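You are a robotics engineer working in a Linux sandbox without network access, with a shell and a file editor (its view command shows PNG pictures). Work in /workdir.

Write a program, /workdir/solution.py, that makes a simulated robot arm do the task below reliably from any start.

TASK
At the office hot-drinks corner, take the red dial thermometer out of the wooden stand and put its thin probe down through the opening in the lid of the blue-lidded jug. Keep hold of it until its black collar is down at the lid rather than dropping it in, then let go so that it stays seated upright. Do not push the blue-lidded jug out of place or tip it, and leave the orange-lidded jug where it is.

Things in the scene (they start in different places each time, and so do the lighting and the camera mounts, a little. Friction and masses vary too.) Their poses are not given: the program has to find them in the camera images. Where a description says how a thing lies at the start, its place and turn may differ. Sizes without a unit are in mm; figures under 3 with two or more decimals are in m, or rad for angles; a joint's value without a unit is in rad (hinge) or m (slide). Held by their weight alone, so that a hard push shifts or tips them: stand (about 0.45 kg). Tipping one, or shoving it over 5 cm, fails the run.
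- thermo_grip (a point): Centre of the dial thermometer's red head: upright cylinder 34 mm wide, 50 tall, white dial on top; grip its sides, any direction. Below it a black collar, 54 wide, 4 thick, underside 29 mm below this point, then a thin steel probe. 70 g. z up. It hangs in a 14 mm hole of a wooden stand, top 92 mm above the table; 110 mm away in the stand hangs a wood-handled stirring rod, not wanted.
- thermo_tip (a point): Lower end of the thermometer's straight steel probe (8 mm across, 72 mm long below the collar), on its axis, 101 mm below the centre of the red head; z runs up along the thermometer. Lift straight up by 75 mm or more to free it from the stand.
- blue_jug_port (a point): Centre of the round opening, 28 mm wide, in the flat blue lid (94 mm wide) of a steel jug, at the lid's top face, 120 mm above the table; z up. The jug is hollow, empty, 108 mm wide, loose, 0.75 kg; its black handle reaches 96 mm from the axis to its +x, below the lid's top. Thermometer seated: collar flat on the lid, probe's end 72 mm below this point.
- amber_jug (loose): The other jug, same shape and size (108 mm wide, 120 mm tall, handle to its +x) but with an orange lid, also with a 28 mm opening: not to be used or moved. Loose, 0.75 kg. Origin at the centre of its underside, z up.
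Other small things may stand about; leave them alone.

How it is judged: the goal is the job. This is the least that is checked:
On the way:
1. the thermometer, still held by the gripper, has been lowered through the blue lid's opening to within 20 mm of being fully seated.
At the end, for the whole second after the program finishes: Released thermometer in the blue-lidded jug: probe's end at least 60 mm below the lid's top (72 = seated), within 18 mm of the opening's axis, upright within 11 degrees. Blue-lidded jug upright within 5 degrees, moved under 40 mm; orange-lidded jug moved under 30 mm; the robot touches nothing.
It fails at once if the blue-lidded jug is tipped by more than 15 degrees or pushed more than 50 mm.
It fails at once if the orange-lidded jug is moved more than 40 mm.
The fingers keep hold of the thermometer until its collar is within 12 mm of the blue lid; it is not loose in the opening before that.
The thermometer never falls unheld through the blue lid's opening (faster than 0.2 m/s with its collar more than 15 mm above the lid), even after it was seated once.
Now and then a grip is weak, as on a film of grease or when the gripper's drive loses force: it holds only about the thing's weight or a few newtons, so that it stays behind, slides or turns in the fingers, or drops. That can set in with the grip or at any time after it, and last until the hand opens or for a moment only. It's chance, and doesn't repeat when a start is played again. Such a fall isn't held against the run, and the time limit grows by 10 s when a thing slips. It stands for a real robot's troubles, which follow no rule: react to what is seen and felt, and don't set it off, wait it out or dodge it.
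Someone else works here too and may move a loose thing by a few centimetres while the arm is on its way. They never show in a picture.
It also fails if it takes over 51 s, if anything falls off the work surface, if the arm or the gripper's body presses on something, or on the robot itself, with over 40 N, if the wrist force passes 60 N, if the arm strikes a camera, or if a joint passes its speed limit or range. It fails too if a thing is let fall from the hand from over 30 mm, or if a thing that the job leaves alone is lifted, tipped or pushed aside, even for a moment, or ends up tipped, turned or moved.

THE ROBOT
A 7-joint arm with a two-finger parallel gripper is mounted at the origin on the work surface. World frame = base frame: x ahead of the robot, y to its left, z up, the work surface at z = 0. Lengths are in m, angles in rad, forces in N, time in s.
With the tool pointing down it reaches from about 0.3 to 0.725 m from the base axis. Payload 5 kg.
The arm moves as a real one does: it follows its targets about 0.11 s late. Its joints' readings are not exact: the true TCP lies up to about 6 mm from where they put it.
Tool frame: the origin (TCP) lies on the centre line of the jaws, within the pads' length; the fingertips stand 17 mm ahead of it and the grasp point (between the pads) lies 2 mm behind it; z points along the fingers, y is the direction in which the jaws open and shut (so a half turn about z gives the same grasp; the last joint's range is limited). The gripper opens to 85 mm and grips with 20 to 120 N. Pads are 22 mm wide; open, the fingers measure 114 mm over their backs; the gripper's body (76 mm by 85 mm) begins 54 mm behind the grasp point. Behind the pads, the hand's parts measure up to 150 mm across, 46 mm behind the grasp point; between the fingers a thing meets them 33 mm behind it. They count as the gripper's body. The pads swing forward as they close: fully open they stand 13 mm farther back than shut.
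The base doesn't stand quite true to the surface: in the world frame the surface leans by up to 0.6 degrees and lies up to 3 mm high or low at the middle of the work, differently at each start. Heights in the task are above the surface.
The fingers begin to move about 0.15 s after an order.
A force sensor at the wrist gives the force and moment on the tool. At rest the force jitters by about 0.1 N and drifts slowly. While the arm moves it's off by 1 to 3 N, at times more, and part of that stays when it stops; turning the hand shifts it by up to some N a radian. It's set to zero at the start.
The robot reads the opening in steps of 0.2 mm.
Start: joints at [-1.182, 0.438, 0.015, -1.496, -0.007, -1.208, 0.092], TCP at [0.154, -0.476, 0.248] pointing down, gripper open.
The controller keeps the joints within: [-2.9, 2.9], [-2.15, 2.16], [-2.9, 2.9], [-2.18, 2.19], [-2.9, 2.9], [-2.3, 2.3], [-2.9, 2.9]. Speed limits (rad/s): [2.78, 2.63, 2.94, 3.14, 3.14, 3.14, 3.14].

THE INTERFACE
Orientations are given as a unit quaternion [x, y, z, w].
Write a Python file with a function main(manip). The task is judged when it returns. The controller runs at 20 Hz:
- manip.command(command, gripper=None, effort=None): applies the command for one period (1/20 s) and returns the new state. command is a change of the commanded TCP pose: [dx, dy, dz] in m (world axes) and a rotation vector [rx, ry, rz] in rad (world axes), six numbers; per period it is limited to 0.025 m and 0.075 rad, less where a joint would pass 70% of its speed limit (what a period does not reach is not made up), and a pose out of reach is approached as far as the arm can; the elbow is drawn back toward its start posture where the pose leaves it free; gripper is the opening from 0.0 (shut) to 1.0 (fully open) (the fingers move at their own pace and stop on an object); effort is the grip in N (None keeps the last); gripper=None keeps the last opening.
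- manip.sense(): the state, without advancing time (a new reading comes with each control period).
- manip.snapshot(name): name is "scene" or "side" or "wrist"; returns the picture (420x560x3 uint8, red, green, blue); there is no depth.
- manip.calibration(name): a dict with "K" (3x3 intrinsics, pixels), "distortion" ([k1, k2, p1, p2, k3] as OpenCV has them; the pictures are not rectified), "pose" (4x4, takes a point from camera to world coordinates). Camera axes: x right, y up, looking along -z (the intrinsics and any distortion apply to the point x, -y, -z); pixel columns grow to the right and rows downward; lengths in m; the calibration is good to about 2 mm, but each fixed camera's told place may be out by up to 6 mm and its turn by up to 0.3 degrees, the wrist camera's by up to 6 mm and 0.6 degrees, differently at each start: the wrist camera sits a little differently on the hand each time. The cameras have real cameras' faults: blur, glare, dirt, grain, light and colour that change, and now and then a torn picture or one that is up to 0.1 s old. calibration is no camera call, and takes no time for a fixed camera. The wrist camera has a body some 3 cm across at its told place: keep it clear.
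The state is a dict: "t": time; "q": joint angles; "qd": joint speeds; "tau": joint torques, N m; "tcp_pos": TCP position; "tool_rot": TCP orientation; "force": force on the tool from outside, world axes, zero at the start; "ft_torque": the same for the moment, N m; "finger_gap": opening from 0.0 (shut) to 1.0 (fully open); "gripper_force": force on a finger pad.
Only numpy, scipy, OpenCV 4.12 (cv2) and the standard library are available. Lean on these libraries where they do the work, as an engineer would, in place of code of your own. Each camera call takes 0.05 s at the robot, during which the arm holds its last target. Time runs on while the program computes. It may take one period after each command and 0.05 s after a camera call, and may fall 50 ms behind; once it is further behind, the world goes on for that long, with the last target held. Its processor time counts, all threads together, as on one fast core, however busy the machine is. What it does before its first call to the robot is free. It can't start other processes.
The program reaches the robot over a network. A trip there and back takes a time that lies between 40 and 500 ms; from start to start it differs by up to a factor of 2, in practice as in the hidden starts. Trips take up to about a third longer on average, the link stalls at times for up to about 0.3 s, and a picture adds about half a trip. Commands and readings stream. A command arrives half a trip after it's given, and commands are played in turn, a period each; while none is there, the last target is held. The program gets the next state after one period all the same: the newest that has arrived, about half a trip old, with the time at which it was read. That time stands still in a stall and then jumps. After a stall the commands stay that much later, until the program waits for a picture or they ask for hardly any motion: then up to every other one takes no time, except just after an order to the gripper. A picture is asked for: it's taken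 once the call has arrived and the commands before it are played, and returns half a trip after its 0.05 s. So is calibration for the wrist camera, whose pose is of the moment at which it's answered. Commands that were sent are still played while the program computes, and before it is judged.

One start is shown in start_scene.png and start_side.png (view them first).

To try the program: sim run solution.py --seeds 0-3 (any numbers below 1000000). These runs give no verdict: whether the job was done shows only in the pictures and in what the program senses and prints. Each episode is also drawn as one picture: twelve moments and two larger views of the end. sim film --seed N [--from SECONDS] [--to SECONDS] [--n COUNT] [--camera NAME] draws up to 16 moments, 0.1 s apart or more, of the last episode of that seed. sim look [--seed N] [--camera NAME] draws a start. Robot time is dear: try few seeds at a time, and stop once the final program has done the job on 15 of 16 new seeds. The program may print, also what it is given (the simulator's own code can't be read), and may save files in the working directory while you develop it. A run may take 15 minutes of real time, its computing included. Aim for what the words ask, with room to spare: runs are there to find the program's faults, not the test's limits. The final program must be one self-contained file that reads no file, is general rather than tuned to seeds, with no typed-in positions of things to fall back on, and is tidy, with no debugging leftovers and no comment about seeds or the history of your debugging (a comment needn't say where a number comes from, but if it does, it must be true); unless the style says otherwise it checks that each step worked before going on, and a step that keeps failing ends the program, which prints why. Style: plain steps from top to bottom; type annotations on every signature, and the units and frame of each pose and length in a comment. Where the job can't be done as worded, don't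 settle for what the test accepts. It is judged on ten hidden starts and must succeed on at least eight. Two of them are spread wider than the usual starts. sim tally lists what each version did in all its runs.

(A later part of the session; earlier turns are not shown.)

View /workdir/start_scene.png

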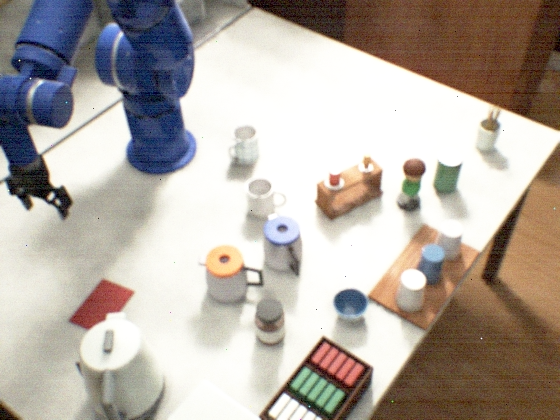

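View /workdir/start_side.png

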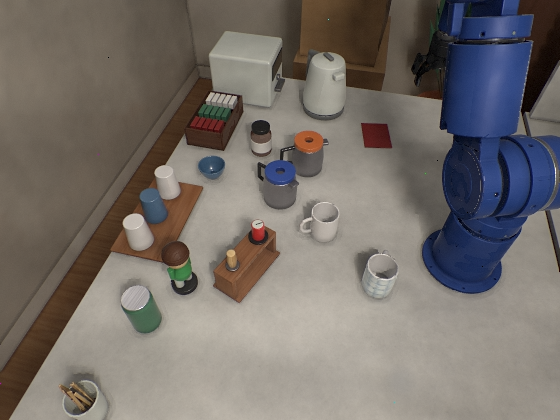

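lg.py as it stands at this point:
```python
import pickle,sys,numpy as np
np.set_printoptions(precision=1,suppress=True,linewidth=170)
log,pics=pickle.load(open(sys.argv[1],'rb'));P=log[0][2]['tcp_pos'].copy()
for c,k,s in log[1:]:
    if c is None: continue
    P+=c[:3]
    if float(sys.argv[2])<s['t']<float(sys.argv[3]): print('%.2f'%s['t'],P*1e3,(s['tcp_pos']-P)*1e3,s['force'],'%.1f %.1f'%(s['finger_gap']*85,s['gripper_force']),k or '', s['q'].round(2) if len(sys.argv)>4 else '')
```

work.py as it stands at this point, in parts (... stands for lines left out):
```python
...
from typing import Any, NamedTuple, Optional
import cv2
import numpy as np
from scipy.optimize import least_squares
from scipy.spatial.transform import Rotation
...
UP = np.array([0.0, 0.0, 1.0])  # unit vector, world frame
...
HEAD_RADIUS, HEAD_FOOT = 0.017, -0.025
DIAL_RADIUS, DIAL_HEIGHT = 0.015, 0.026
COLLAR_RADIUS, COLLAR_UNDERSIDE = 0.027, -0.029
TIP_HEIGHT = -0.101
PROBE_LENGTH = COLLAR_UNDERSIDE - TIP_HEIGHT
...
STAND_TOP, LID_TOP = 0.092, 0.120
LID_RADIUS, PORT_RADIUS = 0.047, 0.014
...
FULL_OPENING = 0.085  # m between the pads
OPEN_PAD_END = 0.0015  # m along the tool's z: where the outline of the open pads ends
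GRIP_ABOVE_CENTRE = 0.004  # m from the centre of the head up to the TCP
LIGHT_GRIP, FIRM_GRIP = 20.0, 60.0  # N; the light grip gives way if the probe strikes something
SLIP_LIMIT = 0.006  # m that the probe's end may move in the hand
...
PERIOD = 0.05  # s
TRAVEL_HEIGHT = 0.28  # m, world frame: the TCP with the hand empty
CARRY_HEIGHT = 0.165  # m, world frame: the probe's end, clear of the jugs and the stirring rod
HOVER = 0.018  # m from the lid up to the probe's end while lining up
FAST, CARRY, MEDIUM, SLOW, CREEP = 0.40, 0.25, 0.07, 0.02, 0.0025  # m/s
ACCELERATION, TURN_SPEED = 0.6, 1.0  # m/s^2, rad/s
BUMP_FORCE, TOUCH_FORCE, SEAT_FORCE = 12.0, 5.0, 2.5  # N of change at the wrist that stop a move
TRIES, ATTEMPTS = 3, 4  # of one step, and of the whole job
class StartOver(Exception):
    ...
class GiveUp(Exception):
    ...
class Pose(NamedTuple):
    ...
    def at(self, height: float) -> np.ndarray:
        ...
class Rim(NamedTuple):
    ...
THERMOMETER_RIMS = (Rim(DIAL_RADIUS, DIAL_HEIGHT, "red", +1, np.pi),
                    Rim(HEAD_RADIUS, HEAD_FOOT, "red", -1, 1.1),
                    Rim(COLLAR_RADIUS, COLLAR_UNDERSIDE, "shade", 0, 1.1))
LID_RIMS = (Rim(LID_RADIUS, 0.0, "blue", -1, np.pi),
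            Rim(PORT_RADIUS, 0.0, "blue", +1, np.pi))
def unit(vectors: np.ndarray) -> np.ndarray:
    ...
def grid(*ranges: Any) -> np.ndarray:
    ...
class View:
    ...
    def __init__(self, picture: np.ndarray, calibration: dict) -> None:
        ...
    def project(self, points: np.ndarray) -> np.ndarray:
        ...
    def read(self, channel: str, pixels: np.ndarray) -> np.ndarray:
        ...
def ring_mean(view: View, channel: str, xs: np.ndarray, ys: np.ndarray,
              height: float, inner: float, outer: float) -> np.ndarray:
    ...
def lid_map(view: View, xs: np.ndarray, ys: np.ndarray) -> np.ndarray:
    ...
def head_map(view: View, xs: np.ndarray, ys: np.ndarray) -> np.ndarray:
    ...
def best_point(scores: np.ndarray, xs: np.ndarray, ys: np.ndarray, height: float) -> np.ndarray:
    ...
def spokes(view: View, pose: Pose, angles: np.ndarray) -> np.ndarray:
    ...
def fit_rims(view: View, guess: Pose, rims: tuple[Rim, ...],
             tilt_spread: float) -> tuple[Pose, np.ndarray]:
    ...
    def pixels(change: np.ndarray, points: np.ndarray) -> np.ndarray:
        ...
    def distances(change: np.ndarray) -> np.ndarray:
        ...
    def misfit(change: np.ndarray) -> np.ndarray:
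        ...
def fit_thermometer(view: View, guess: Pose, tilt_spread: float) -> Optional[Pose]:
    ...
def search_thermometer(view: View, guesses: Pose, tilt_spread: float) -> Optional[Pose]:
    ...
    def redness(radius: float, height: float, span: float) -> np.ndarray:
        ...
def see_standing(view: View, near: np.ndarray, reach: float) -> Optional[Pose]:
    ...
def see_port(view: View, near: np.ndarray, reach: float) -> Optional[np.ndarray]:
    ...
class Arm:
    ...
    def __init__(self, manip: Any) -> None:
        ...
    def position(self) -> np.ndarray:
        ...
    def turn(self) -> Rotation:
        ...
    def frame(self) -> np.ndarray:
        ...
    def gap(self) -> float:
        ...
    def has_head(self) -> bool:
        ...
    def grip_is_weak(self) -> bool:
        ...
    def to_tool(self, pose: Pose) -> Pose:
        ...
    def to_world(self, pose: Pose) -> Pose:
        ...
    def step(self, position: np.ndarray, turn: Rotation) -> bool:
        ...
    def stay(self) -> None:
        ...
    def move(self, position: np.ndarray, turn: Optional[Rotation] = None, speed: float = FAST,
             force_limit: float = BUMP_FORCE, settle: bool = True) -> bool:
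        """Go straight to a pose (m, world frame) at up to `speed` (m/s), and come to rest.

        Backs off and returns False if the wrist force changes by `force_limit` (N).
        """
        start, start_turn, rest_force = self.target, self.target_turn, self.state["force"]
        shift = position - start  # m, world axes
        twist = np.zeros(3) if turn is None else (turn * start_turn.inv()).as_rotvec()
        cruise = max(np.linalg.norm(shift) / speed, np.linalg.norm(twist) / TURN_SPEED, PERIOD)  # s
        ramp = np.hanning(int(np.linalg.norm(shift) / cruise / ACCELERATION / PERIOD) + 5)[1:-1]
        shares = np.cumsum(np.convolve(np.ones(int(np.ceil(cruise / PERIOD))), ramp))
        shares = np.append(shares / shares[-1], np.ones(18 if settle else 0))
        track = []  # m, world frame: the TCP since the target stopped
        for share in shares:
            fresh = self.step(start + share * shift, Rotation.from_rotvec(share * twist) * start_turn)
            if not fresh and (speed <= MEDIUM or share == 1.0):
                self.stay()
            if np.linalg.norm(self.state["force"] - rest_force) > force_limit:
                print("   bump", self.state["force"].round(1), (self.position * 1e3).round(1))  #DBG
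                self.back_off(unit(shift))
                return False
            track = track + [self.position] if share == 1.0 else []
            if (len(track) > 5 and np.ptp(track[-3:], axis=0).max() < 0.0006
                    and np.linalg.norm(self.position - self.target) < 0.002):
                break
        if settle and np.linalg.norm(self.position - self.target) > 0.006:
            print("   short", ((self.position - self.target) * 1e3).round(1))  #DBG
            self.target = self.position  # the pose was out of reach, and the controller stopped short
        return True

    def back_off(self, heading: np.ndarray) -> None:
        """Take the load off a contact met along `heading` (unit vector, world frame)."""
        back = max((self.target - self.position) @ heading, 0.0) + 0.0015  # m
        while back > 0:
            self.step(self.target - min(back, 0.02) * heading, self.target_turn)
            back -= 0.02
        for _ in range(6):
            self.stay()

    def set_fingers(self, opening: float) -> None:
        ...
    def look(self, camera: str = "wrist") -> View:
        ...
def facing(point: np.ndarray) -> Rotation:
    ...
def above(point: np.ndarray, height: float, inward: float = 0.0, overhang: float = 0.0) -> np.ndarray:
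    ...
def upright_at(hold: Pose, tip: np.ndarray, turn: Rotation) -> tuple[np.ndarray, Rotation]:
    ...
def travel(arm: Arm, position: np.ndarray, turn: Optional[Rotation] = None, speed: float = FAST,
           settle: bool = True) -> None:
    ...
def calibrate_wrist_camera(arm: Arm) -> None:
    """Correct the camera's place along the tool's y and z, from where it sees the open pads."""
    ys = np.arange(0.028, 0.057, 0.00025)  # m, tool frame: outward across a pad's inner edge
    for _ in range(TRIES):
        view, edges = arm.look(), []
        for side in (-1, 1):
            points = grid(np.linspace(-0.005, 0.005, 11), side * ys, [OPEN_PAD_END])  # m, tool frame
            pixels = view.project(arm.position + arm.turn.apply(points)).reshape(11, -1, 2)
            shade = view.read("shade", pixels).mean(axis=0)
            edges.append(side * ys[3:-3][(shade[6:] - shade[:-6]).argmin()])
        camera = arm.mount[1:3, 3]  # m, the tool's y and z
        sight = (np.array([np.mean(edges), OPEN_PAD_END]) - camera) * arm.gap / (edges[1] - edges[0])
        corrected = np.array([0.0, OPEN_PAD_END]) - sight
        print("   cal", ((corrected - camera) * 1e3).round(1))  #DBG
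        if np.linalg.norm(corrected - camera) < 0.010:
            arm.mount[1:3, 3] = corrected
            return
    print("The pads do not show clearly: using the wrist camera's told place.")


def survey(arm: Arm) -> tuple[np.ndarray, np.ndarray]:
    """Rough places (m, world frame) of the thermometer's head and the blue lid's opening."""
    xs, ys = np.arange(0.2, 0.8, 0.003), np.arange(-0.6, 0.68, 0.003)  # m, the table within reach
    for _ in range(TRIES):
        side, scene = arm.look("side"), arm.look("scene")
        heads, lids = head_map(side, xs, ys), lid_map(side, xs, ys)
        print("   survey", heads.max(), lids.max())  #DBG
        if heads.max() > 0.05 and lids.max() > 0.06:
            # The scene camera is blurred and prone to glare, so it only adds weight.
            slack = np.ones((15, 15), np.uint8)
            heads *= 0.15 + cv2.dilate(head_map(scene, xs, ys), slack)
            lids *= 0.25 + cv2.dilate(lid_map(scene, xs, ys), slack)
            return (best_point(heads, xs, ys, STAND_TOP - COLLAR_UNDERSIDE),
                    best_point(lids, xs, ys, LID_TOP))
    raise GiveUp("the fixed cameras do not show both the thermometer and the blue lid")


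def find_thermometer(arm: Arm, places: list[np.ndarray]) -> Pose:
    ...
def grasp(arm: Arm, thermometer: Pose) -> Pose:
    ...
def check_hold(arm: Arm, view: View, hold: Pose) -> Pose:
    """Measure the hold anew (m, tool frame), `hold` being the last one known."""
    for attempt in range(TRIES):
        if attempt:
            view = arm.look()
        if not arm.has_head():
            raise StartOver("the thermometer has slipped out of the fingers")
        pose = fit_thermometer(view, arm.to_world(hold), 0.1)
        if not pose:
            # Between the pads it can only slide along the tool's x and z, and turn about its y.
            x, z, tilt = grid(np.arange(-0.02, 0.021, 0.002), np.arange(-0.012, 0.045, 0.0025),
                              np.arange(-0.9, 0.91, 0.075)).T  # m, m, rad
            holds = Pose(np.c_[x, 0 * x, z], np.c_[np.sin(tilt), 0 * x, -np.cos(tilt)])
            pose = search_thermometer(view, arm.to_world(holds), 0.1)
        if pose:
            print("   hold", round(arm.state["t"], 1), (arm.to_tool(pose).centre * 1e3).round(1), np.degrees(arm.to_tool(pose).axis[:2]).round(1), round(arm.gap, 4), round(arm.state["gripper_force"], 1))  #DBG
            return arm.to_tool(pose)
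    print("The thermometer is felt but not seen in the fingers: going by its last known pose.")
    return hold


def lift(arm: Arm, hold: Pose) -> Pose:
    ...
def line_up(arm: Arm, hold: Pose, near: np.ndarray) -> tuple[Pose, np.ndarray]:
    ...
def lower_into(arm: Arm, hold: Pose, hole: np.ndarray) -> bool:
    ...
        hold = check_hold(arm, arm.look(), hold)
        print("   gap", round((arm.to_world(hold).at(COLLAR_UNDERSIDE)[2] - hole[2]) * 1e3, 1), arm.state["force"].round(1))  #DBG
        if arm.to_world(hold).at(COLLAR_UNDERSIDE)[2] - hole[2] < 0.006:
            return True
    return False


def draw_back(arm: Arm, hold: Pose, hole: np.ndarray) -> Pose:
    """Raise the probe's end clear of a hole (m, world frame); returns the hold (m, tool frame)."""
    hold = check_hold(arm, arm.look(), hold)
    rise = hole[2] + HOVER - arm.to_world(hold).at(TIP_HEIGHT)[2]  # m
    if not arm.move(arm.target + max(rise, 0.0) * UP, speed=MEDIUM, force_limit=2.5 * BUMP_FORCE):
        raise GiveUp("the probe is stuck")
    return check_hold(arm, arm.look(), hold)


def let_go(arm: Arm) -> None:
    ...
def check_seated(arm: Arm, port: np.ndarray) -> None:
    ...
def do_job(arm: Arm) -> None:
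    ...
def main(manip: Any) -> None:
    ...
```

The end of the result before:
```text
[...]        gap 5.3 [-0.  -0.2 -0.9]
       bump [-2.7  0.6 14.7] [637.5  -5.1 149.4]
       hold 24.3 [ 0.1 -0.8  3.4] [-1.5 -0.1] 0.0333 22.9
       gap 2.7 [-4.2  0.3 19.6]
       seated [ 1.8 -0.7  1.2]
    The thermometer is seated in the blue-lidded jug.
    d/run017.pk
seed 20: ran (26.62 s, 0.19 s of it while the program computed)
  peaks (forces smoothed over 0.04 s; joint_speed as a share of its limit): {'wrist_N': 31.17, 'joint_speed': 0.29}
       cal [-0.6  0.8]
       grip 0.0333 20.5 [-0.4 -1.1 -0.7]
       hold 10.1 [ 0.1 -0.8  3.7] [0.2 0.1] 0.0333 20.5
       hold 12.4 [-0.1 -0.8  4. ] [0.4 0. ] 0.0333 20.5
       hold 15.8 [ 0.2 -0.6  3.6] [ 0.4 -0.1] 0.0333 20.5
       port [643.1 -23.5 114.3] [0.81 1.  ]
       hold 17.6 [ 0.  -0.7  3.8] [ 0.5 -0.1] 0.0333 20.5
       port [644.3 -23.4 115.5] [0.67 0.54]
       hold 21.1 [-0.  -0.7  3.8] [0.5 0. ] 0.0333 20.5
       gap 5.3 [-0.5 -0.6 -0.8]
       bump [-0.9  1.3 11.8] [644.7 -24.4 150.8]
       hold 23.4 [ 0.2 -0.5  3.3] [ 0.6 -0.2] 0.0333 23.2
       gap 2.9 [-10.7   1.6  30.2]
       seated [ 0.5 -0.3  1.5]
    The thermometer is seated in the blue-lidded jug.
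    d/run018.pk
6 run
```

```bash
cd /workdir; python3 lg.py d/run018.pk 22.2 23.9;  python3 lg.py d/run017.pk 23.2 24.6
```

```text
22.25 [644.2 -24.1 150.5] [ 0.1 -0.3  1.2] [-0.6 -0.5 -0.8] 33.3 20.5 {'effort': None} 
22.30 [644.2 -24.1 150.4] [ 0.2 -0.3  1.3] [-0.5 -0.7 -1. ] 33.3 20.5 {'effort': None} 
22.35 [644.2 -24.1 150.2] [ 0.2 -0.4  1.3] [-0.6 -0.7 -0.9] 33.3 20.5 {'effort': None} 
22.40 [644.2 -24.1 150.1] [ 0.2 -0.4  1.4] [-0.6 -0.7 -0.8] 33.3 20.5 {'effort': None} 
22.45 [644.2 -24.1 150. ] [ 0.2 -0.3  1.4] [-0.5 -0.7 -1. ] 33.3 20.5 {'effort': None} 
22.50 [644.2 -24.1 149.9] [ 0.2 -0.3  1.5] [-0.5 -0.7 -0.8] 33.3 20.5 {'effort': None} 
22.55 [644.2 -24.1 149.7] [ 0.2 -0.3  1.6] [-0.5 -0.6 -0.7] 33.3 20.5 {'effort': None} 
22.60 [644.2 -24.1 149.6] [ 0.2 -0.3  1.6] [-0.5 -0.7 -0.7] 33.3 20.5 {'effort': None} 
22.65 [644.2 -24.1 149.5] [ 0.3 -0.3  1.7] [-0.5 -0.5 -0.9] 33.3 20.5 {'effort': None} 
22.70 [644.2 -24.1 149.4] [ 0.3 -0.3  1.7] [-0.5 -0.6 -0.9] 33.3 20.5 {'effort': None} 
22.75 [644.2 -24.1 149.3] [ 0.3 -0.4  1.8] [-0.6 -0.6 -1. ] 33.3 20.5 {'effort': None} 
22.80 [644.2 -24.1 149.1] [ 0.3 -0.4  1.8] [-0.4 -0.7 -0.6] 33.3 20.5 {'effort': None} 
22.85 [644.2 -24.1 149. ] [ 0.3 -0.3  1.9] [-0.5 -0.3  0.9] 33.3 20.6 {'effort': None} 
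22.90 [644.2 -24.1 148.9] [ 0.5 -0.3  1.9] [-0.9  1.3 11.8] 33.3 21.7 {'effort': None} 
22.95 [644.2 -24.1 152.3] [ 0.5 -0.4 -1.6] [-3.6  2.8 24.3] 33.3 22.6 {'effort': None} 
23.00 [644.2 -24.1 152.3] [ 0.5 -0.4 -1.6] [-4.1  2.5 24.4] 33.3 22.7 {'effort': None} 
23.05 [644.2 -24.1 152.3] [ 0.5 -0.4 -1.6] [-4.8  2.1 24.6] 33.3 22.7 {'effort': None} 
23.10 [644.2 -24.1 152.3] [ 0.5 -0.3 -1.6] [-6.6  0.7 25. ] 33.3 22.7 {'effort': None} 
23.15 [644.2 -24.1 152.3] [ 0.5 -0.3 -1.6] [-8.2 -0.4 25.5] 33.3 22.8 {'effort': None} 
23.20 [644.2 -24.1 152.3] [ 0.5 -0.3 -1.6] [-8.  -0.8 25.1] 33.3 22.7 {'effort': None} 
23.25 [644.2 -24.1 152.3] [ 0.6 -0.3 -1.6] [-8.3 -0.9 25.2] 33.3 22.7 {'effort': None} 
23.47 [644.2 -24.1 152.3] [ 0.6 -0.4 -1.6] [-8.7  2.  29.2] 33.3 23.1 {'gripper': 1.0, 'effort': 20.0} 
23.52 [644.2 -24.1 152.3] [ 0.6 -0.4 -1.6] [-8.8  2.2 29.4] 33.3 23.1 {'effort': None} 
23.57 [644.2 -24.1 152.3] [ 0.6 -0.4 -1.6] [-8.8  2.  29.3] 33.3 23.1 {'effort': None} 
23.62 [644.2 -24.1 152.3] [ 0.6 -0.4 -1.6] [-9.   1.7 29.4] 33.3 23.1 {'effort': None} 
23.67 [644.2 -24.1 152.3] [ 0.5 -0.3 -1.9] [-1.1 -0.7 -1.5] 35.8 0.0 {'effort': None} 
23.72 [644.2 -24.1 152.3] [ 0.6 -0.1 -1.8] [-1.1 -0.5 -0.4] 42.9 0.0 {'effort': None} 
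23.77 [644.2 -24.1 152.3] [ 0.7  0.  -1.8] [-0.7 -0.5 -0.1] 50.1 0.0 {'effort': None} 
23.82 [644.2 -24.1 152.3] [ 0.7  0.2 -1.8] [-0.4 -0.5 -0. ] 57.5 0.0 {'effort': None} 
23.87 [644.2 -24.1 152.3] [ 0.7  0.3 -1.9] [-0.4 -0.7 -0.2] 64.8 0.0 {'effort': None} 
23.22 [637.3  -4.7 149.5] [ 0.2 -0.2  1.3] [-0.  -0.  -0.9] 33.3 21.0 {'effort': None} 
23.26 [637.3  -4.7 149.4] [ 0.2 -0.3  1.4] [-0.2 -0.2 -0.7] 33.3 21.0 {'effort': None} 
23.32 [637.3  -4.7 149.3] [ 0.2 -0.4  1.4] [-0.2  0.1 -0.8] 33.3 21.0 {'effort': None} 
23.37 [637.3  -4.7 149.1] [ 0.2 -0.4  1.5] [-0.1  0.1 -1. ] 33.3 21.0 {'effort': None} 
23.42 [637.3  -4.7 149. ] [ 0.2 -0.4  1.5] [-0.1  0.  -0.9] 33.3 21.0 {'effort': None} 
23.47 [637.3  -4.7 148.9] [ 0.2 -0.4  1.6] [ 0.1 -0.1 -0.8] 33.3 21.0 {'effort': None} 
23.52 [637.3  -4.7 148.8] [ 0.2 -0.3  1.6] [-0.1 -0.  -0.9] 33.3 21.0 {'effort': None} 
23.57 [637.3  -4.7 148.6] [ 0.3 -0.3  1.7] [-0.2 -0.  -1. ] 33.3 21.0 {'effort': None} 
23.62 [637.3  -4.7 148.5] [ 0.3 -0.3  1.7] [-0.1  0.  -1. ] 33.3 21.0 {'effort': None} 
23.67 [637.3  -4.7 148.4] [ 0.3 -0.3  1.7] [-0.3  0.1 -0.9] 33.3 21.0 {'effort': None} 
23.72 [637.3  -4.7 148.3] [ 0.2 -0.3  1.4] [-0.1  0.2 -0.6] 33.3 21.0 {'effort': None} 
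23.77 [637.3  -4.7 148.1] [ 0.1 -0.4  1.2] [-2.7  0.6 14.7] 33.3 22.5 {'effort': None} 
23.82 [637.3  -4.7 150.9] [ 0.2 -0.5 -1.5] [-2.5  1.1 16.2] 33.3 22.7 {'effort': None} 
23.86 [637.3  -4.7 150.9] [ 0.2 -0.5 -1.5] [-2.7  0.7 16.5] 33.3 22.7 {'effort': None} 
23.92 [637.3  -4.7 150.9] [ 0.2 -0.4 -1.5] [-3.   0.2 17.1] 33.3 22.7 {'effort': None} 
23.97 [637.3  -4.7 150.9] [ 0.2 -0.4 -1.5] [-3.7 -0.7 18.4] 33.3 22.7 {'effort': None} 
24.02 [637.3  -4.7 150.9] [ 0.2 -0.5 -1.5] [-2.8  1.1 17.5] 33.3 22.8 {'effort': None} 
24.07 [637.3  -4.7 150.9] [ 0.3 -0.5 -1.5] [-3.9 -0.  18.8] 33.3 22.8 {'effort': None} 
24.12 [637.3  -4.7 150.9] [ 0.3 -0.5 -1.5] [-4.  0. 19.] 33.3 22.8 {'effort': None} 
24.32 [637.3  -4.7 150.9] [ 0.3 -0.5 -1.5] [-4.4  0.2 19.7] 33.3 23.0 {'gripper': 1.0, 'effort': 20.0} 
24.38 [637.3  -4.7 150.9] [ 0.3 -0.5 -1.5] [-3.8  0.2 19.3] 33.3 22.9 {'effort': None} 
24.43 [637.3  -4.7 150.9] [ 0.4 -0.5 -1.5] [-3.9  0.2 19.2] 33.3 22.9 {'effort': None} 
24.48 [637.3  -4.7 150.9] [ 0.3 -0.5 -1.5] [-4.   0.3 19.5] 33.3 22.9 {'effort': None} 
24.52 [637.3  -4.7 150.9] [ 0.2 -0.5 -1.8] [-0.8  0.2 -1.5] 35.8 0.0 {'effort': None} 
24.57 [637.3  -4.7 150.9] [ 0.3 -0.3 -1.7] [-0.1  0.3 -0.7] 42.9 0.0 {'effort': None}
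```

```bash
cd /workdir; python3 - <<'E'
s=open('work.py').read()
a=s.index("    for _ in range(TRIES):\n        hold = check_hold(arm, arm.look(), hold)\n        gap");b=s.index("def draw_back")
s=s[:a]+'''    for attempt in range(TRIES):
        hold = check_hold(arm, arm.look(), hold)
        gap = arm.to_world(hold).at(COLLAR_UNDERSIDE)[2] - hole[2]  # m under the collar
        print("   gap", round(gap * 1e3, 1), arm.state["force"].round(1))  #DBG
        if gap > 0.015:
            return False
        if attempt and gap < 0.005:  # down, though a weak grip gave way before any load was felt
            return True
        touched = not arm.move(arm.target - max(gap + 0.002, 0.0) * UP, None, CREEP, SEAT_FORCE)
        if touched and arm.to_world(hold).at(COLLAR_UNDERSIDE)[2] - hole[2] < 0.006:
            return arm.has_head()
    return False


'''+s[b:]
s=s.replace("0.0) + 0.0015  # m","0.0) + 0.002  # m").replace("        for _ in range(6):\n            self.stay()","        for _ in range(4):\n            self.stay()")
open('work.py','w').write(s)
E
cat > inj_a.txt <<'E'

_li=lower_into;_n=[0]
def lower_into(arm,hold,hole):
    _n[0]+=1
    if _n[0]==1:
        hole=hole+[0.0,0.024,0];arm.move(arm.target+[0,.024,0])
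    return _li(arm,hold,hole)
E
cat > inj_b.txt <<'E'

_step=Arm.step;_f=[0]
def step(self,p,t):
    if self.gripping and not _f[0] and COND:
        _f[0]=1;print('INJECT',self.state['t']);self.manip.command(np.zeros(6),gripper=.47)
        for i in range(12): self.manip.command(np.zeros(6))
        self.manip.command(np.zeros(6),gripper=0)
    return _step(self,p,t)
Arm.step=step
E
cat work.py inj_a.txt wrap.txt > a.py; (cat work.py; sed 's/COND/p[2]>.165/' inj_b.txt; cat wrap.txt) > b.py;  (cat work.py; sed 's/COND/p[2]<.2 and p[2]<self.target[2]-.001/' inj_b.txt; cat wrap.txt) > c.py
F='thermo \[|survey|drawn|miss|printed'; sim run a.py --seeds 11 | grep -vE "$F";  sim run b.py --seeds 21 | grep -vE "$F";  sim run c.py --seeds 22 | grep -vE "$F"
```

```text
seed 11: ran (33.22 s, 0.17 s of it while the program computed)
  peaks (forces smoothed over 0.04 s; joint_speed as a share of its limit): {'wrist_N': 26.44, 'joint_speed': 0.3}
       cal [-2.1 -3.8]
       grip 0.0333 20.8 [ 0.2  0.2 -0.6]
       hold 9.5 [-0.2 -0.8  3.8] [-0.  -0.6] 0.0333 20.8
       hold 11.8 [-0.4 -0.8  4.1] [ 0.1 -0.7] 0.0333 20.8
       hold 15.5 [-0.2 -0.7  3.9] [ 0.1 -0.9] 0.0333 20.8
       port [ 465.6 -197.4  112.4] [0.81 1.  ]
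       hold 17.2 [-0.4 -0.8  4.1] [ 0.2 -0.7] 0.0333 20.8
       port [ 466.4 -197.4  112.7] [0.67 0.54]
       bump [0.3 0.1 9.2] [ 466.5 -174.7  219. ]
       hold 20.0 [-0.5 -0.8  4.1] [ 0.6 -0.7] 0.0333 23.0
       gap 72.3 [-2.5  1.9 26.4]
    The probe met something: drawing back to line it up again.
       hold 20.2 [-0.5 -0.9  4. ] [ 0.7 -0.5] 0.0333 23.1
       hold 21.1 [-0.3 -0.8  3.9] [ 0.2 -0.7] 0.0333 20.7
       hold 23.3 [-0.3 -0.8  3.8] [ 0.3 -0.7] 0.0333 20.7
       port [ 466.5 -197.6  112.1] [0.85 1.  ]
       hold 24.9 [-0.4 -0.9  4.1] [ 0.2 -0.7] 0.0333 20.7
       port [ 466.4 -197.3  112.1] [0.67 0.5 ]
       hold 28.4 [-0.5 -0.8  4.2] [ 0.3 -0.7] 0.0333 20.7
       gap 5.2 [-0.   0.1 -0.4]
       bump [-0.4  1.2  4.4] [ 466.3 -198.5  147.5]
       seated [-0.1 -1.1  0.9]
    The thermometer is seated in the blue-lidded jug.
    d/run019.pk
1 run
seed 21: ran (37.07 s, 0.55 s of it while the program computed)
  peaks (forces smoothed over 0.04 s; joint_speed as a share of its limit): {'wrist_N': 12.68, 'joint_speed': 0.29}
       cal [-0.6 -0.3]
       grip 0.0333 20.7 [-0.5 -0.1  0.3]
       hold 9.9 [ 0.1 -0.7  3.6] [ 0.3 -0.2] 0.0333 20.7
    INJECT 11.2
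       tighten 11.95 0.0
    Starting over: the thermometer has slipped out of the fingers.
       grip 0.0333 21.5 [0.8 0.9 5.2]
       hold 19.9 [ 0.5 -0.8  3.2] [ 0.2 -0.2] 0.0333 21.4
       hold 22.5 [ 0.1 -0.9  3.6] [ 0.5 -0.3] 0.0333 21.1
       hold 26.3 [ 0.4 -0.8  3.4] [ 0.1 -0.5] 0.0333 21.0
       port [ 485.4 -280.4  117.4] [1. 1.]
       hold 28.1 [ 0.  -0.9  3.8] [ 0.4 -0.4] 0.0333 21.0
       port [ 484.8 -279.4  118.8] [0.65 0.48]
       hold 31.7 [-0.2 -1.   4. ] [ 0.5 -0.4] 0.0333 21.0
       gap 4.9 [-0.2 -0.2 -0.4]
       bump [0.9 2.3 9.8] [ 484.4 -280.5  152.8]
       seated [ 0.4 -1.4  0.2]
    The thermometer is seated in the blue-lidded jug.
    d/run020.pk
1 run
seed 22: stopped at 20.99 s: the force at the wrist passed 60 N (20.99 s, 0.32 s of it while the program computed)
  peaks (forces smoothed over 0.04 s; joint_speed as a share of its limit): {'wrist_N': 64.48, 'joint_speed': 0.37}
       cal [-1.1 -3.8]
       grip 0.0333 21.0 [ 0.5 -0.  -0.9]
       hold 10.3 [-0.1 -0.6  3.8] [-0.1 -0.1] 0.0333 21.0
       hold 12.7 [-0.6 -0.7  4.2] [ 0.2 -0. ] 0.0333 21.0
       hold 16.3 [-0.5 -0.9  4.3] [0.1 0.1] 0.0333 21.0
       port [674.  69. 111.] [0.88 1.  ]
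       hold 18.1 [-0.6 -0.8  4.3] [ 0.2 -0.1] 0.0333 21.0
       port [674.6  69.4 112.4] [0.67 0.52]
    INJECT 19.8667
       tighten 20.6167 0.0
    d/run021.pk
1 run
```

```bash
cd /workdir; python3 - <<'E'
s=open('work.py').read()
s=s.replace('''            if np.linalg.norm(self.state["force"] - rest_force) > force_limit:
''','''            if self.gripping and not self.has_head():
                self.back_off(unit(shift) if shift[2] < 0 and speed <= MEDIUM else np.zeros(3))
                raise StartOver("the thermometer has slipped out of the fingers")
            if np.linalg.norm(self.state["force"] - rest_force) > force_limit:
''')
open('work.py','w').write(s)
E
(cat work.py; sed 's/COND/p[2]<.2 and p[2]<self.target[2]-.001/' inj_b.txt; cat wrap.txt) > c.py
F='thermo \[|survey|drawn|miss|printed';  sim run c.py --seeds 22 | grep -vE "$F"
cat work.py wrap.txt > dev.py; sim run dev.py --seeds 30-41 > o.txt
cat > summ.py <<'E'
import re,sys,numpy as np
t=open(sys.argv[1]).read()
num=lambda s:np.array([float(x) for x in re.findall(r'-?\d+\.?\d*(?:e[-+]\d+)?',s)])
for b in re.split(r'(?m)^(?=seed \d+:)',t)[1:]:
    L=b.split('\n');g=lambda k:[l for l in L if l.strip().startswith(k)]
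    try:
        sv=num(g('survey')[-1])*1e3;d='dth %s dport %s'%([num(l)[:2].__sub__(sv[:2]).round().tolist() for l in g('thermo')[:2]],[(num(l)[:2]-sv[3:5]).round().tolist() for l in g('port')])
    except Exception as e: d=str(e)
    print(L[0][:60],re.findall(r"wrist_N': ([\d.]+)",b),d,*g('seated'),*g('d/run'))
    for l in L[3:]:
        if re.match(r'    [A-Z]',l) and 'is seated' not in l or 'tighten' in l or 'short' in l: print('       ',l)
E
python3 summ.py o.txt
```

```text
seed 22: ran (43.06 s, 0.15 s of it while the program computed)
  peaks (forces smoothed over 0.04 s; joint_speed as a share of its limit): {'wrist_N': 12.08, 'joint_speed': 0.37}
       cal [-1.1 -3.8]
       grip 0.0333 20.9 [ 0.5  0.  -0.8]
       hold 10.2 [-0.2 -0.6  3.7] [-0.2 -0.1] 0.0333 20.9
       hold 12.7 [-0.7 -0.7  4.3] [ 0.2 -0. ] 0.0333 20.9
       hold 16.4 [-0.7 -0.9  4.4] [0.1 0. ] 0.0333 20.9
       port [674.1  69.2 110.8] [0.88 1.  ]
       hold 18.1 [-0.8 -0.9  4.6] [ 0.1 -0.1] 0.0333 20.9
       port [674.6  69.4 112. ] [0.67 0.5 ]
    INJECT 19.75
       tighten 20.5 0.0
    Starting over: the thermometer has slipped out of the fingers.
       grip 0.0333 21.4 [0.2 0.4 1.8]
       hold 27.7 [ 0.1 -0.6  3.2] [-0.3 -0.4] 0.0333 21.4
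       hold 30.4 [-0.2 -0.8  3.5] [-0.  -0.1] 0.0333 21.1
       hold 32.6 [-0.1 -0.8  3.6] [-0.1 -0.1] 0.0333 21.1
       port [675.1  69.6 112.6] [0.83 1.  ]
       hold 34.2 [-0.2 -0.8  3.6] [-0.  -0.2] 0.0333 21.1
       port [674.7  68.7 112.1] [0.67 0.52]
       hold 37.7 [-0.2 -0.9  3.6] [-0.2  0. ] 0.0333 21.1
       gap 5.3 [ 0.  -0.3 -0.6]
       bump [ 0.2  2.2 13.8] [675.1  67.6 146.5]
       seated [0.8 0.3 1. ]
    The thermometer is seated in the blue-lidded jug.
    d/run022.pk
1 run
seed 30: ran (26.99 s, 0.2 s of it while the program compute ['9.67'] dth [[-5.0, -4.0], [-5.0, -5.0]] dport [[-4.0, 3.0], [-4.0, 2.0]]        seated [ 1.5 -0.5  0.7]     d/run025.pk
seed 31: ran (27.11 s, 0.24 s of it while the program comput ['11.43'] dth [[8.0, 6.0], [7.0, 7.0]] dport [[9.0, -1.0], [9.0, 0.0]]        seated [ 0.1 -0.9  1. ]     d/run024.pk
seed 32: ran (25.72 s, 0.33 s of it while the program comput ['4.29'] dth [[-2.0, -6.0], [-2.0, -6.0]] dport [[2.0, -2.0], [1.0, -1.0]]        seated [ 0.8 -0.5  1.2]     d/run023.pk
            The pads do not show clearly: using the wrist camera's told place.
seed 33: ran (43.26 s, 0.42 s of it while the program comput ['10.78'] dth [[11.0, -2.0], [10.0, -3.0]] dport [[15.0, -13.0], [14.0, -12.0]]        seated [ 0.9 -0.9  0.5]     d/run026.pk
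               tighten 10.4 9.86197292804718
            The grip is weak: setting the thermometer back, to grip it anew.
            Starting over: the grip was weak.
seed 34: ran (27.44 s, 0.28 s of it while the program comput ['8.56'] dth [[-2.0, -9.0], [-2.0, -8.0]] dport [[4.0, -4.0], [4.0, -4.0]]        seated [ 0.7 -0.8  0.3]     d/run029.pk
seed 35: ran (25.98 s, 0.22 s of it while the program comput ['21.61'] dth [[2.0, -2.0], [1.0, -2.0]] dport [[6.0, -10.0], [5.0, -10.0]]        seated [ 0.6 -0.6  1.1]     d/run028.pk
seed 36: ran (24.54 s, 0.12 s of it while the program comput ['9.12'] dth [[4.0, 0.0], [3.0, -1.0]] dport [[5.0, 6.0], [5.0, 6.0]]        seated [1.4 0.6 1.9]     d/run027.pk
seed 37: ran (25.57 s, 0.12 s of it while the program comput ['7.72'] dth [[-2.0, -3.0], [-4.0, -3.0]] dport [[-3.0, -3.0], [-2.0, -2.0]]        seated [ 1.3 -0.6 -0.6]     d/run030.pk
seed 38: ran (27.0 s, 0.24 s of it while the program compute ['37.45'] dth [[-3.0, -4.0], [-3.0, -4.0]] dport [[-1.0, -5.0], [-1.0, -5.0]]        seated [ 0.9 -0.6  1. ]     d/run031.pk
seed 39: ran (27.26 s, 0.39 s of it while the program comput ['32.74'] dth [[-2.0, 2.0], [-2.0, 2.0]] dport [[1.0, -4.0], [2.0, -3.0]]        seated [ 0.6 -0.7  1.5]     d/run033.pk
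               tighten 10.2583 6.235311403870583
seed 40: ran (25.51 s, 0.18 s of it while the program comput ['8.29'] dth [[-5.0, -6.0], [-5.0, -6.0]] dport [[2.0, 2.0], [2.0, 2.0]]        seated [ 0.3 -0.4  1. ]     d/run032.pk
seed 41: ran (26.55 s, 0.25 s of it while the program comput ['19.13'] dth [[4.0, 2.0], [5.0, 3.0]] dport [[3.0, 12.0], [3.0, 13.0]]        seated [-0.1 -0.7  0.8]     d/run034.pk
```

```bash
cd /workdir; for s in 32 33 39; do sed -n "/seed $s: /,/d\/run/p" o.txt | grep -vE 'survey|miss|thermo \['; done; python3 lg.py d/run026.pk 10 13.2 | cut -c1-100 | awk 'NR%3==0';  python3 lg.py d/run033.pk 10 13 | cut -c1-100| awk 'NR%3==0'; python3 lg.py d/run031.pk 23.3 24.4; python3 - <<'E'
import pickle,cv2
cv2.imwrite('m.png',pickle.load(open('d/run023.pk','rb'))[1][0][1][...,::-1])
E
```

View /workdir/m.png

```text
seed 32: ran (25.72 s, 0.33 s of it while the program computed)
  peaks (forces smoothed over 0.04 s; joint_speed as a share of its limit): {'wrist_N': 4.29, 'joint_speed': 0.29}
  printed:
       cal [-8.  17.2]
       cal [-8.  17.2]
       cal [-7.7 16.6]
    The pads do not show clearly: using the wrist camera's told place.
       grip 0.0333 21.0 [ 0.1  0.1 -0.5]
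       hold 10.0 [ 0.4 -1.1  3.2] [-0.8  0.1] 0.0333 21.0
       hold 12.3 [-0.1 -1.2  3.6] [-0.3  0.1] 0.0333 21.0
       hold 15.5 [ 0.3 -1.1  3. ] [-0.2  0.3] 0.0333 21.0
       port [565.  -41.  117.2] [0.83 1.  ]
       hold 17.3 [ 0.  -1.1  3.3] [-0.   0.2] 0.0333 21.0
       port [564.2 -40.1 117.3] [0.67 0.52]
       hold 20.9 [-0.  -1.2  3.4] [-0.1  0.2] 0.0333 21.0
       gap 5.3 [ 0.2 -0.  -0.7]
       bump [-0.1  1.3  2.7] [564.2 -41.1 151.7]
       seated [ 0.8 -0.5  1.2]
    The thermometer is seated in the blue-lidded jug.
    d/run023.pk
seed 33: ran (43.26 s, 0.42 s of it while the program computed)
  peaks (forces smoothed over 0.04 s; joint_speed as a share of its limit): {'wrist_N': 10.78, 'joint_speed': 0.29}
  printed:
       cal [-0.7 -1.4]
       grip 0.0333 20.7 [-0.4  0.2  0.5]
       hold 10.4 [ 0.2 -0.9  3.2] [0.6 0.6] 0.0336 9.9
       tighten 10.4 9.86197292804718
       hold 12.8 [ 0.1 -0.9  3.3] [0.6 0.5] 0.0336 9.8
    The grip is weak: setting the thermometer back, to grip it anew.
       hold 16.0 [-0.2 -1.1  3.9] [0.6 0.1] 0.0336 9.7
       gap 4.5 [-0.2 -0.3 -0.6]
       hold 19.2 [ 0.  -1.   2.2] [1.2 0.3] 0.0336 9.6
       gap 0.1 [-0.2 -0.3 -0.9]
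    Starting over: the grip was weak.
       grip 0.0333 21.3 [-0.5  0.8  3.3]
       hold 25.9 [ 0.5 -0.9  2.7] [0.5 0.6] 0.0333 21.3
       hold 28.5 [ 0.5 -0.8  2.5] [0.6 0.6] 0.0333 20.9
       hold 32.5 [ 0.6 -0.8  2.4] [0.5 0.5] 0.0333 20.8
       port [ 562.9 -277.4  112.2] [1. 1.]
       hold 34.1 [ 0.2 -1.   3.2] [0.5 0.3] 0.0333 20.8
       port [ 561.8 -276.2  113.2] [0.67 0.46]
       hold 37.7 [ 1.1 -0.5  0.8] [1.  0.9] 0.0333 20.8
       gap 7.2 [-0.2 -0.4 -0.5]
       bump [-0.1  0.3  2.7] [ 561.4 -277.4  147.1]
       seated [ 0.9 -0.9  0.5]
    The thermometer is seated in the blue-lidded jug.
    d/run026.pk
seed 39: ran (27.26 s, 0.39 s of it while the program computed)
  peaks (forces smoothed over 0.04 s; joint_speed as a share of its limit): {'wrist_N': 32.74, 'joint_speed': 0.37}
  printed:
       cal [-3. -1.]
       grip 0.0333 20.1 [-0.2  0.2  0.1]
       hold 10.3 [ 0.4 -0.6  3.4] [-0.6  0.1] 0.0336 6.2
       tighten 10.2583 6.235311403870583
       hold 12.6 [-0.1 -0.8  6.4] [-0.1  0.2] 0.0326 59.6
       hold 16.8 [ 0.2 -0.6  6. ] [-0.1  0. ] 0.0326 59.5
       port [ 504.4 -199.2  112.4] [0.83 1.  ]
       hold 18.6 [ 0.2 -0.7  5.9] [-0.1  0.1] 0.0326 59.5
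       port [ 504.9 -198.   112.9] [0.62 0.5 ]
       hold 22.1 [ 0.5 -0.5  5.6] [-0.4  0.1] 0.0326 59.5
       gap 5.4 [-0.2  0.  -0.3]
       bump [-0.9 -0.4  9. ] [ 504.6 -199.4  150.8]
       seated [ 0.6 -0.7  1.5]
    The thermometer is seated in the blue-lidded jug.
    d/run033.pk
10.11 [543.2 285.2 118. ] [ 0.  -0.2  0.3] [-0.  -0.1 -0.6] 33.3 20.6 {'effort': None} 
10.44 [543.2 285.2 118.2] [ 0.2 -0.3  0.2] [-0.1 -0.1 -1. ] 33.6 9.8 {'effort': 60.0} 
10.60 [543.2 285.2 120.4] [ 0.1 -0.2 -2. ] [ 0.  -0.3 -0.7] 33.6 9.7 {'effort': None} 
10.75 [543.2 285.2 122. ] [ 1.1  0.6 -2.7] [ 0.2 -0.2 -0.8] 33.6 9.8 {'effort': None} 
10.90 [543.2 285.2 122. ] [ 0.8  0.1 -1.6] [-0.4 -0.2 -0.7] 33.6 9.8 {'effort': None} 
11.05 [543.2 285.2 122.3] [ 0.  -0.1 -1.6] [-0.   0.  -1.1] 33.6 9.8 {'effort': None} 
11.20 [543.2 285.2 129. ] [-0.2 -0.4 -7.9] [-0.2 -0.2 -1. ] 33.6 9.8 {'effort': None} 
11.35 [543.2 285.2 139.4] [ -1.2  -1.  -15.7] [-0.4  0.4 -1.2] 33.6 9.8 {'effort': None} 
11.50 [543.2 285.2 149.8] [ -0.1  -0.7 -14.3] [-0.   0.3 -0.9] 33.6 9.8 {'effort': None} 
11.65 [543.2 285.2 160.3] [  0.7  -0.8 -12.1] [-0.1 -0.  -0.6] 33.6 9.8 {'effort': None} 
11.80 [543.2 285.2 170.7] [  0.6  -1.4 -12.4] [-0.3 -0.4 -1.5] 33.6 9.7 {'effort': None} 
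11.95 [543.2 285.2 181.2] [  0.6  -2.  -12.8] [-0.6 -0.8 -1.1] 33.6 9.7 {'effort': None} 
12.10 [543.2 285.2 191.6] [  0.8  -2.6 -12.5] [-0.6 -0.2 -1.2] 33.6 9.7 {'effort': None} 
12.25 [543.2 285.2 200.6] [  0.2  -1.  -11.1] [-0.2 -0.  -0.7] 33.6 9.7 {'effort': None} 
12.39 [543.2 285.2 202. ] [-0.2  0.6 -3.3] [-0.2 -0.8 -0.4] 33.6 9.7 {'effort': None} 
12.55 [543.2 285.2 202. ] [0.  0.9 1.2] [ 0.2 -0.4 -0.7] 33.6 9.8 {'effort': None} 
12.89 [543.1 285.2 201.1] [-0.4  1.1  2. ] [-0.1 -0.2 -0.9] 33.6 9.8 {'effort': None} 
13.04 [543.  285.1 198.7] [-0.4  1.1  4.4] [-0.1 -0.4 -1. ] 33.6 9.8 {'effort': None} 
13.19 [543.  285.1 197.5] [0.9 0.9 3.4] [ 0.7 -0.  -0.3] 33.6 9.8 {'effort': None} 
10.31 [570.  334.5 124.3] [ 0.2 -0.3  0.2] [-0.1  0.1 -0.5] 33.6 4.7 {'effort': 60.0} 
10.46 [570.  334.5 126.5] [ 0.1 -0.1 -1.9] [-0.3 -0.2 -0.6] 33.6 4.4 {'effort': None} 
10.60 [570.  334.5 128.1] [ 0.9  0.6 -2.6] [-0.4  0.1 -0.3] 33.6 4.4 {'effort': None} 
10.76 [570.  334.5 128.1] [ 0.9  0.4 -1.4] [-0.4  0.1 -0.2] 33.6 4.4 {'effort': None} 
10.91 [570.  334.5 128.4] [ 0.2  0.  -1.4] [-0.2  0.2 -0.7] 32.6 59.4 {'effort': None} 
11.06 [570.  334.5 135.1] [-0.2 -0.4 -7.7] [-0.5  0.1 -0.6] 32.6 59.4 {'effort': None} 
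11.21 [570.  334.5 145.5] [ -1.1  -1.1 -15.3] [-0.5 -0.4 -1.7] 32.6 59.4 {'effort': None} 
11.36 [570.  334.5 155.9] [  0.   -1.4 -13.8] [ 0.2  0.5 -1. ] 32.6 59.5 {'effort': None} 
11.50 [570.  334.5 166.4] [  1.1  -2.  -11.7] [ 0.2 -0.8 -0.5] 32.6 59.5 {'effort': None} 
11.66 [570.  334.5 176.8] [  1.3  -3.1 -11.1] [-0.7  1.1 -0.6] 32.6 59.5 {'effort': None} 
11.80 [570.  334.5 187.2] [  0.8  -2.3 -12.2] [-0.8  0.  -0.9] 32.6 59.6 {'effort': None} 
11.96 [570.  334.5 197.7] [  0.1  -0.5 -11.7] [-0.3  0.3 -0.9] 32.6 59.6 {'effort': None} 
12.11 [570.  334.5 206.7] [ -0.1  -0.2 -10.1] [ 0.   0.1 -0.7] 32.6 59.6 {'effort': None} 
12.25 [570.  334.5 208.1] [-0.2  0.5 -2.5] [-0.9  0.2 -0.6] 32.6 59.6 {'effort': None} 
12.41 [570.  334.5 208.1] [-0.1  0.7  1. ] [-0.4 -0.  -0.8] 32.6 59.6 {'effort': None} 
12.72 [570.  334.6 209.4] [-0.3  0.6 -0.3] [-0.4  0.  -0.7] 32.6 59.6 {'effort': None} 
12.87 [570.  334.8 221.2] [ -0.5  -0.  -11.7] [-0.2 -0.  -0.8] 32.6 59.6 {'effort': None} 
23.33 [ 351.3 -233.1  149.3] [ 0.3 -0.4  1.5] [ 0.1  0.1 -0.4] 33.3 20.3 {'effort': None} 
23.38 [ 351.3 -233.1  149.2] [ 0.3 -0.4  1.6] [ 0.1  0.  -0.4] 33.3 20.3 {'effort': None} 
23.43 [ 351.3 -233.1  149. ] [ 0.3 -0.4  1.6] [-0.1 -0.  -0.6] 33.3 20.3 {'effort': None} 
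23.48 [ 351.3 -233.1  148.9] [ 0.4 -0.5  1.7] [ 0.  -0.1 -0.5] 33.3 20.3 {'effort': None} 
23.53 [ 351.3 -233.1  148.8] [ 0.4 -0.5  1.7] [ 0.  -0.2 -0.4] 33.3 20.3 {'effort': None} 
23.58 [ 351.3 -233.1  148.7] [ 0.4 -0.5  1.7] [-0.  -0.2 -0.2] 33.3 20.3 {'effort': None} 
23.63 [ 351.3 -233.1  148.5] [ 0.4 -0.5  1.6] [ 0.5  2.7 12.3] 33.3 21.7 {'effort': None} 
23.68 [ 351.3 -233.1  152.2] [ 0.4 -0.4 -2.1] [-0.4  6.5 32.5] 33.3 23.8 {'effort': None} 
23.73 [ 351.3 -233.1  152.2] [ 0.4 -0.4 -2.2] [-1.1  7.2 35.6] 33.3 24.1 {'effort': None} 
23.78 [ 351.3 -233.1  152.2] [ 0.4 -0.5 -2.1] [-0.6  8.4 35.5] 33.3 24.0 {'effort': None} 
23.83 [ 351.3 -233.1  152.2] [ 0.4 -0.5 -2.1] [-0.5  9.1 35.7] 33.3 24.0 {'effort': None} 
23.88 [ 351.3 -233.1  152.2] [ 0.4 -0.5 -2.1] [-0.8  9.3 35.8] 33.3 24.0 {'effort': None} 
23.93 [ 351.3 -233.1  152.2] [ 0.4 -0.5 -2.2] [-2.   9.4 36.2] 33.3 24.0 {'gripper': 1.0, 'effort': 20.0} 
23.98 [ 351.3 -233.1  152.2] [ 0.4 -0.5 -2.2] [-1.4  8.3 34.5] 33.3 23.9 {'effort': None} 
24.03 [ 351.3 -233.1  152.2] [ 0.5 -0.5 -2.2] [-2.3  8.2 35. ] 33.3 23.9 {'effort': None} 
24.08 [ 351.3 -233.1  152.2] [ 0.5 -0.5 -2.2] [-2.8  8.4 35.3] 33.3 23.9 {'effort': None} 
24.13 [ 351.3 -233.1  152.2] [ 0.4 -0.5 -2.3] [ 0.6 -0.3  0.9] 38.0 0.0 {'effort': None} 
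24.18 [ 351.3 -233.1  152.2] [ 0.4 -0.6 -2.3] [ 0.5 -0.1  0.4] 45.2 0.0 {'effort': None} 
24.23 [ 351.3 -233.1  152.2] [ 0.4 -0.6 -2.3] [0.3 0.1 0.4] 52.6 0.0 {'effort': None} 
24.28 [ 351.3 -233.1  152.2] [ 0.1 -0.5 -2.3] [ 0.4 -0.1 -0.1] 60.1 0.0 {'effort': None} 
24.33 [ 351.3 -233.1  152.2] [-0.6 -0.2 -2.4] [ 0.3 -0.   0.1] 67.1 0.0 {'effort': None} 
24.38 [ 351.3 -233.1  152.2] [-0.9  0.  -2.4] [ 0.3  0.2 -0.1] 74.0 0.0 {'effort': None}
```

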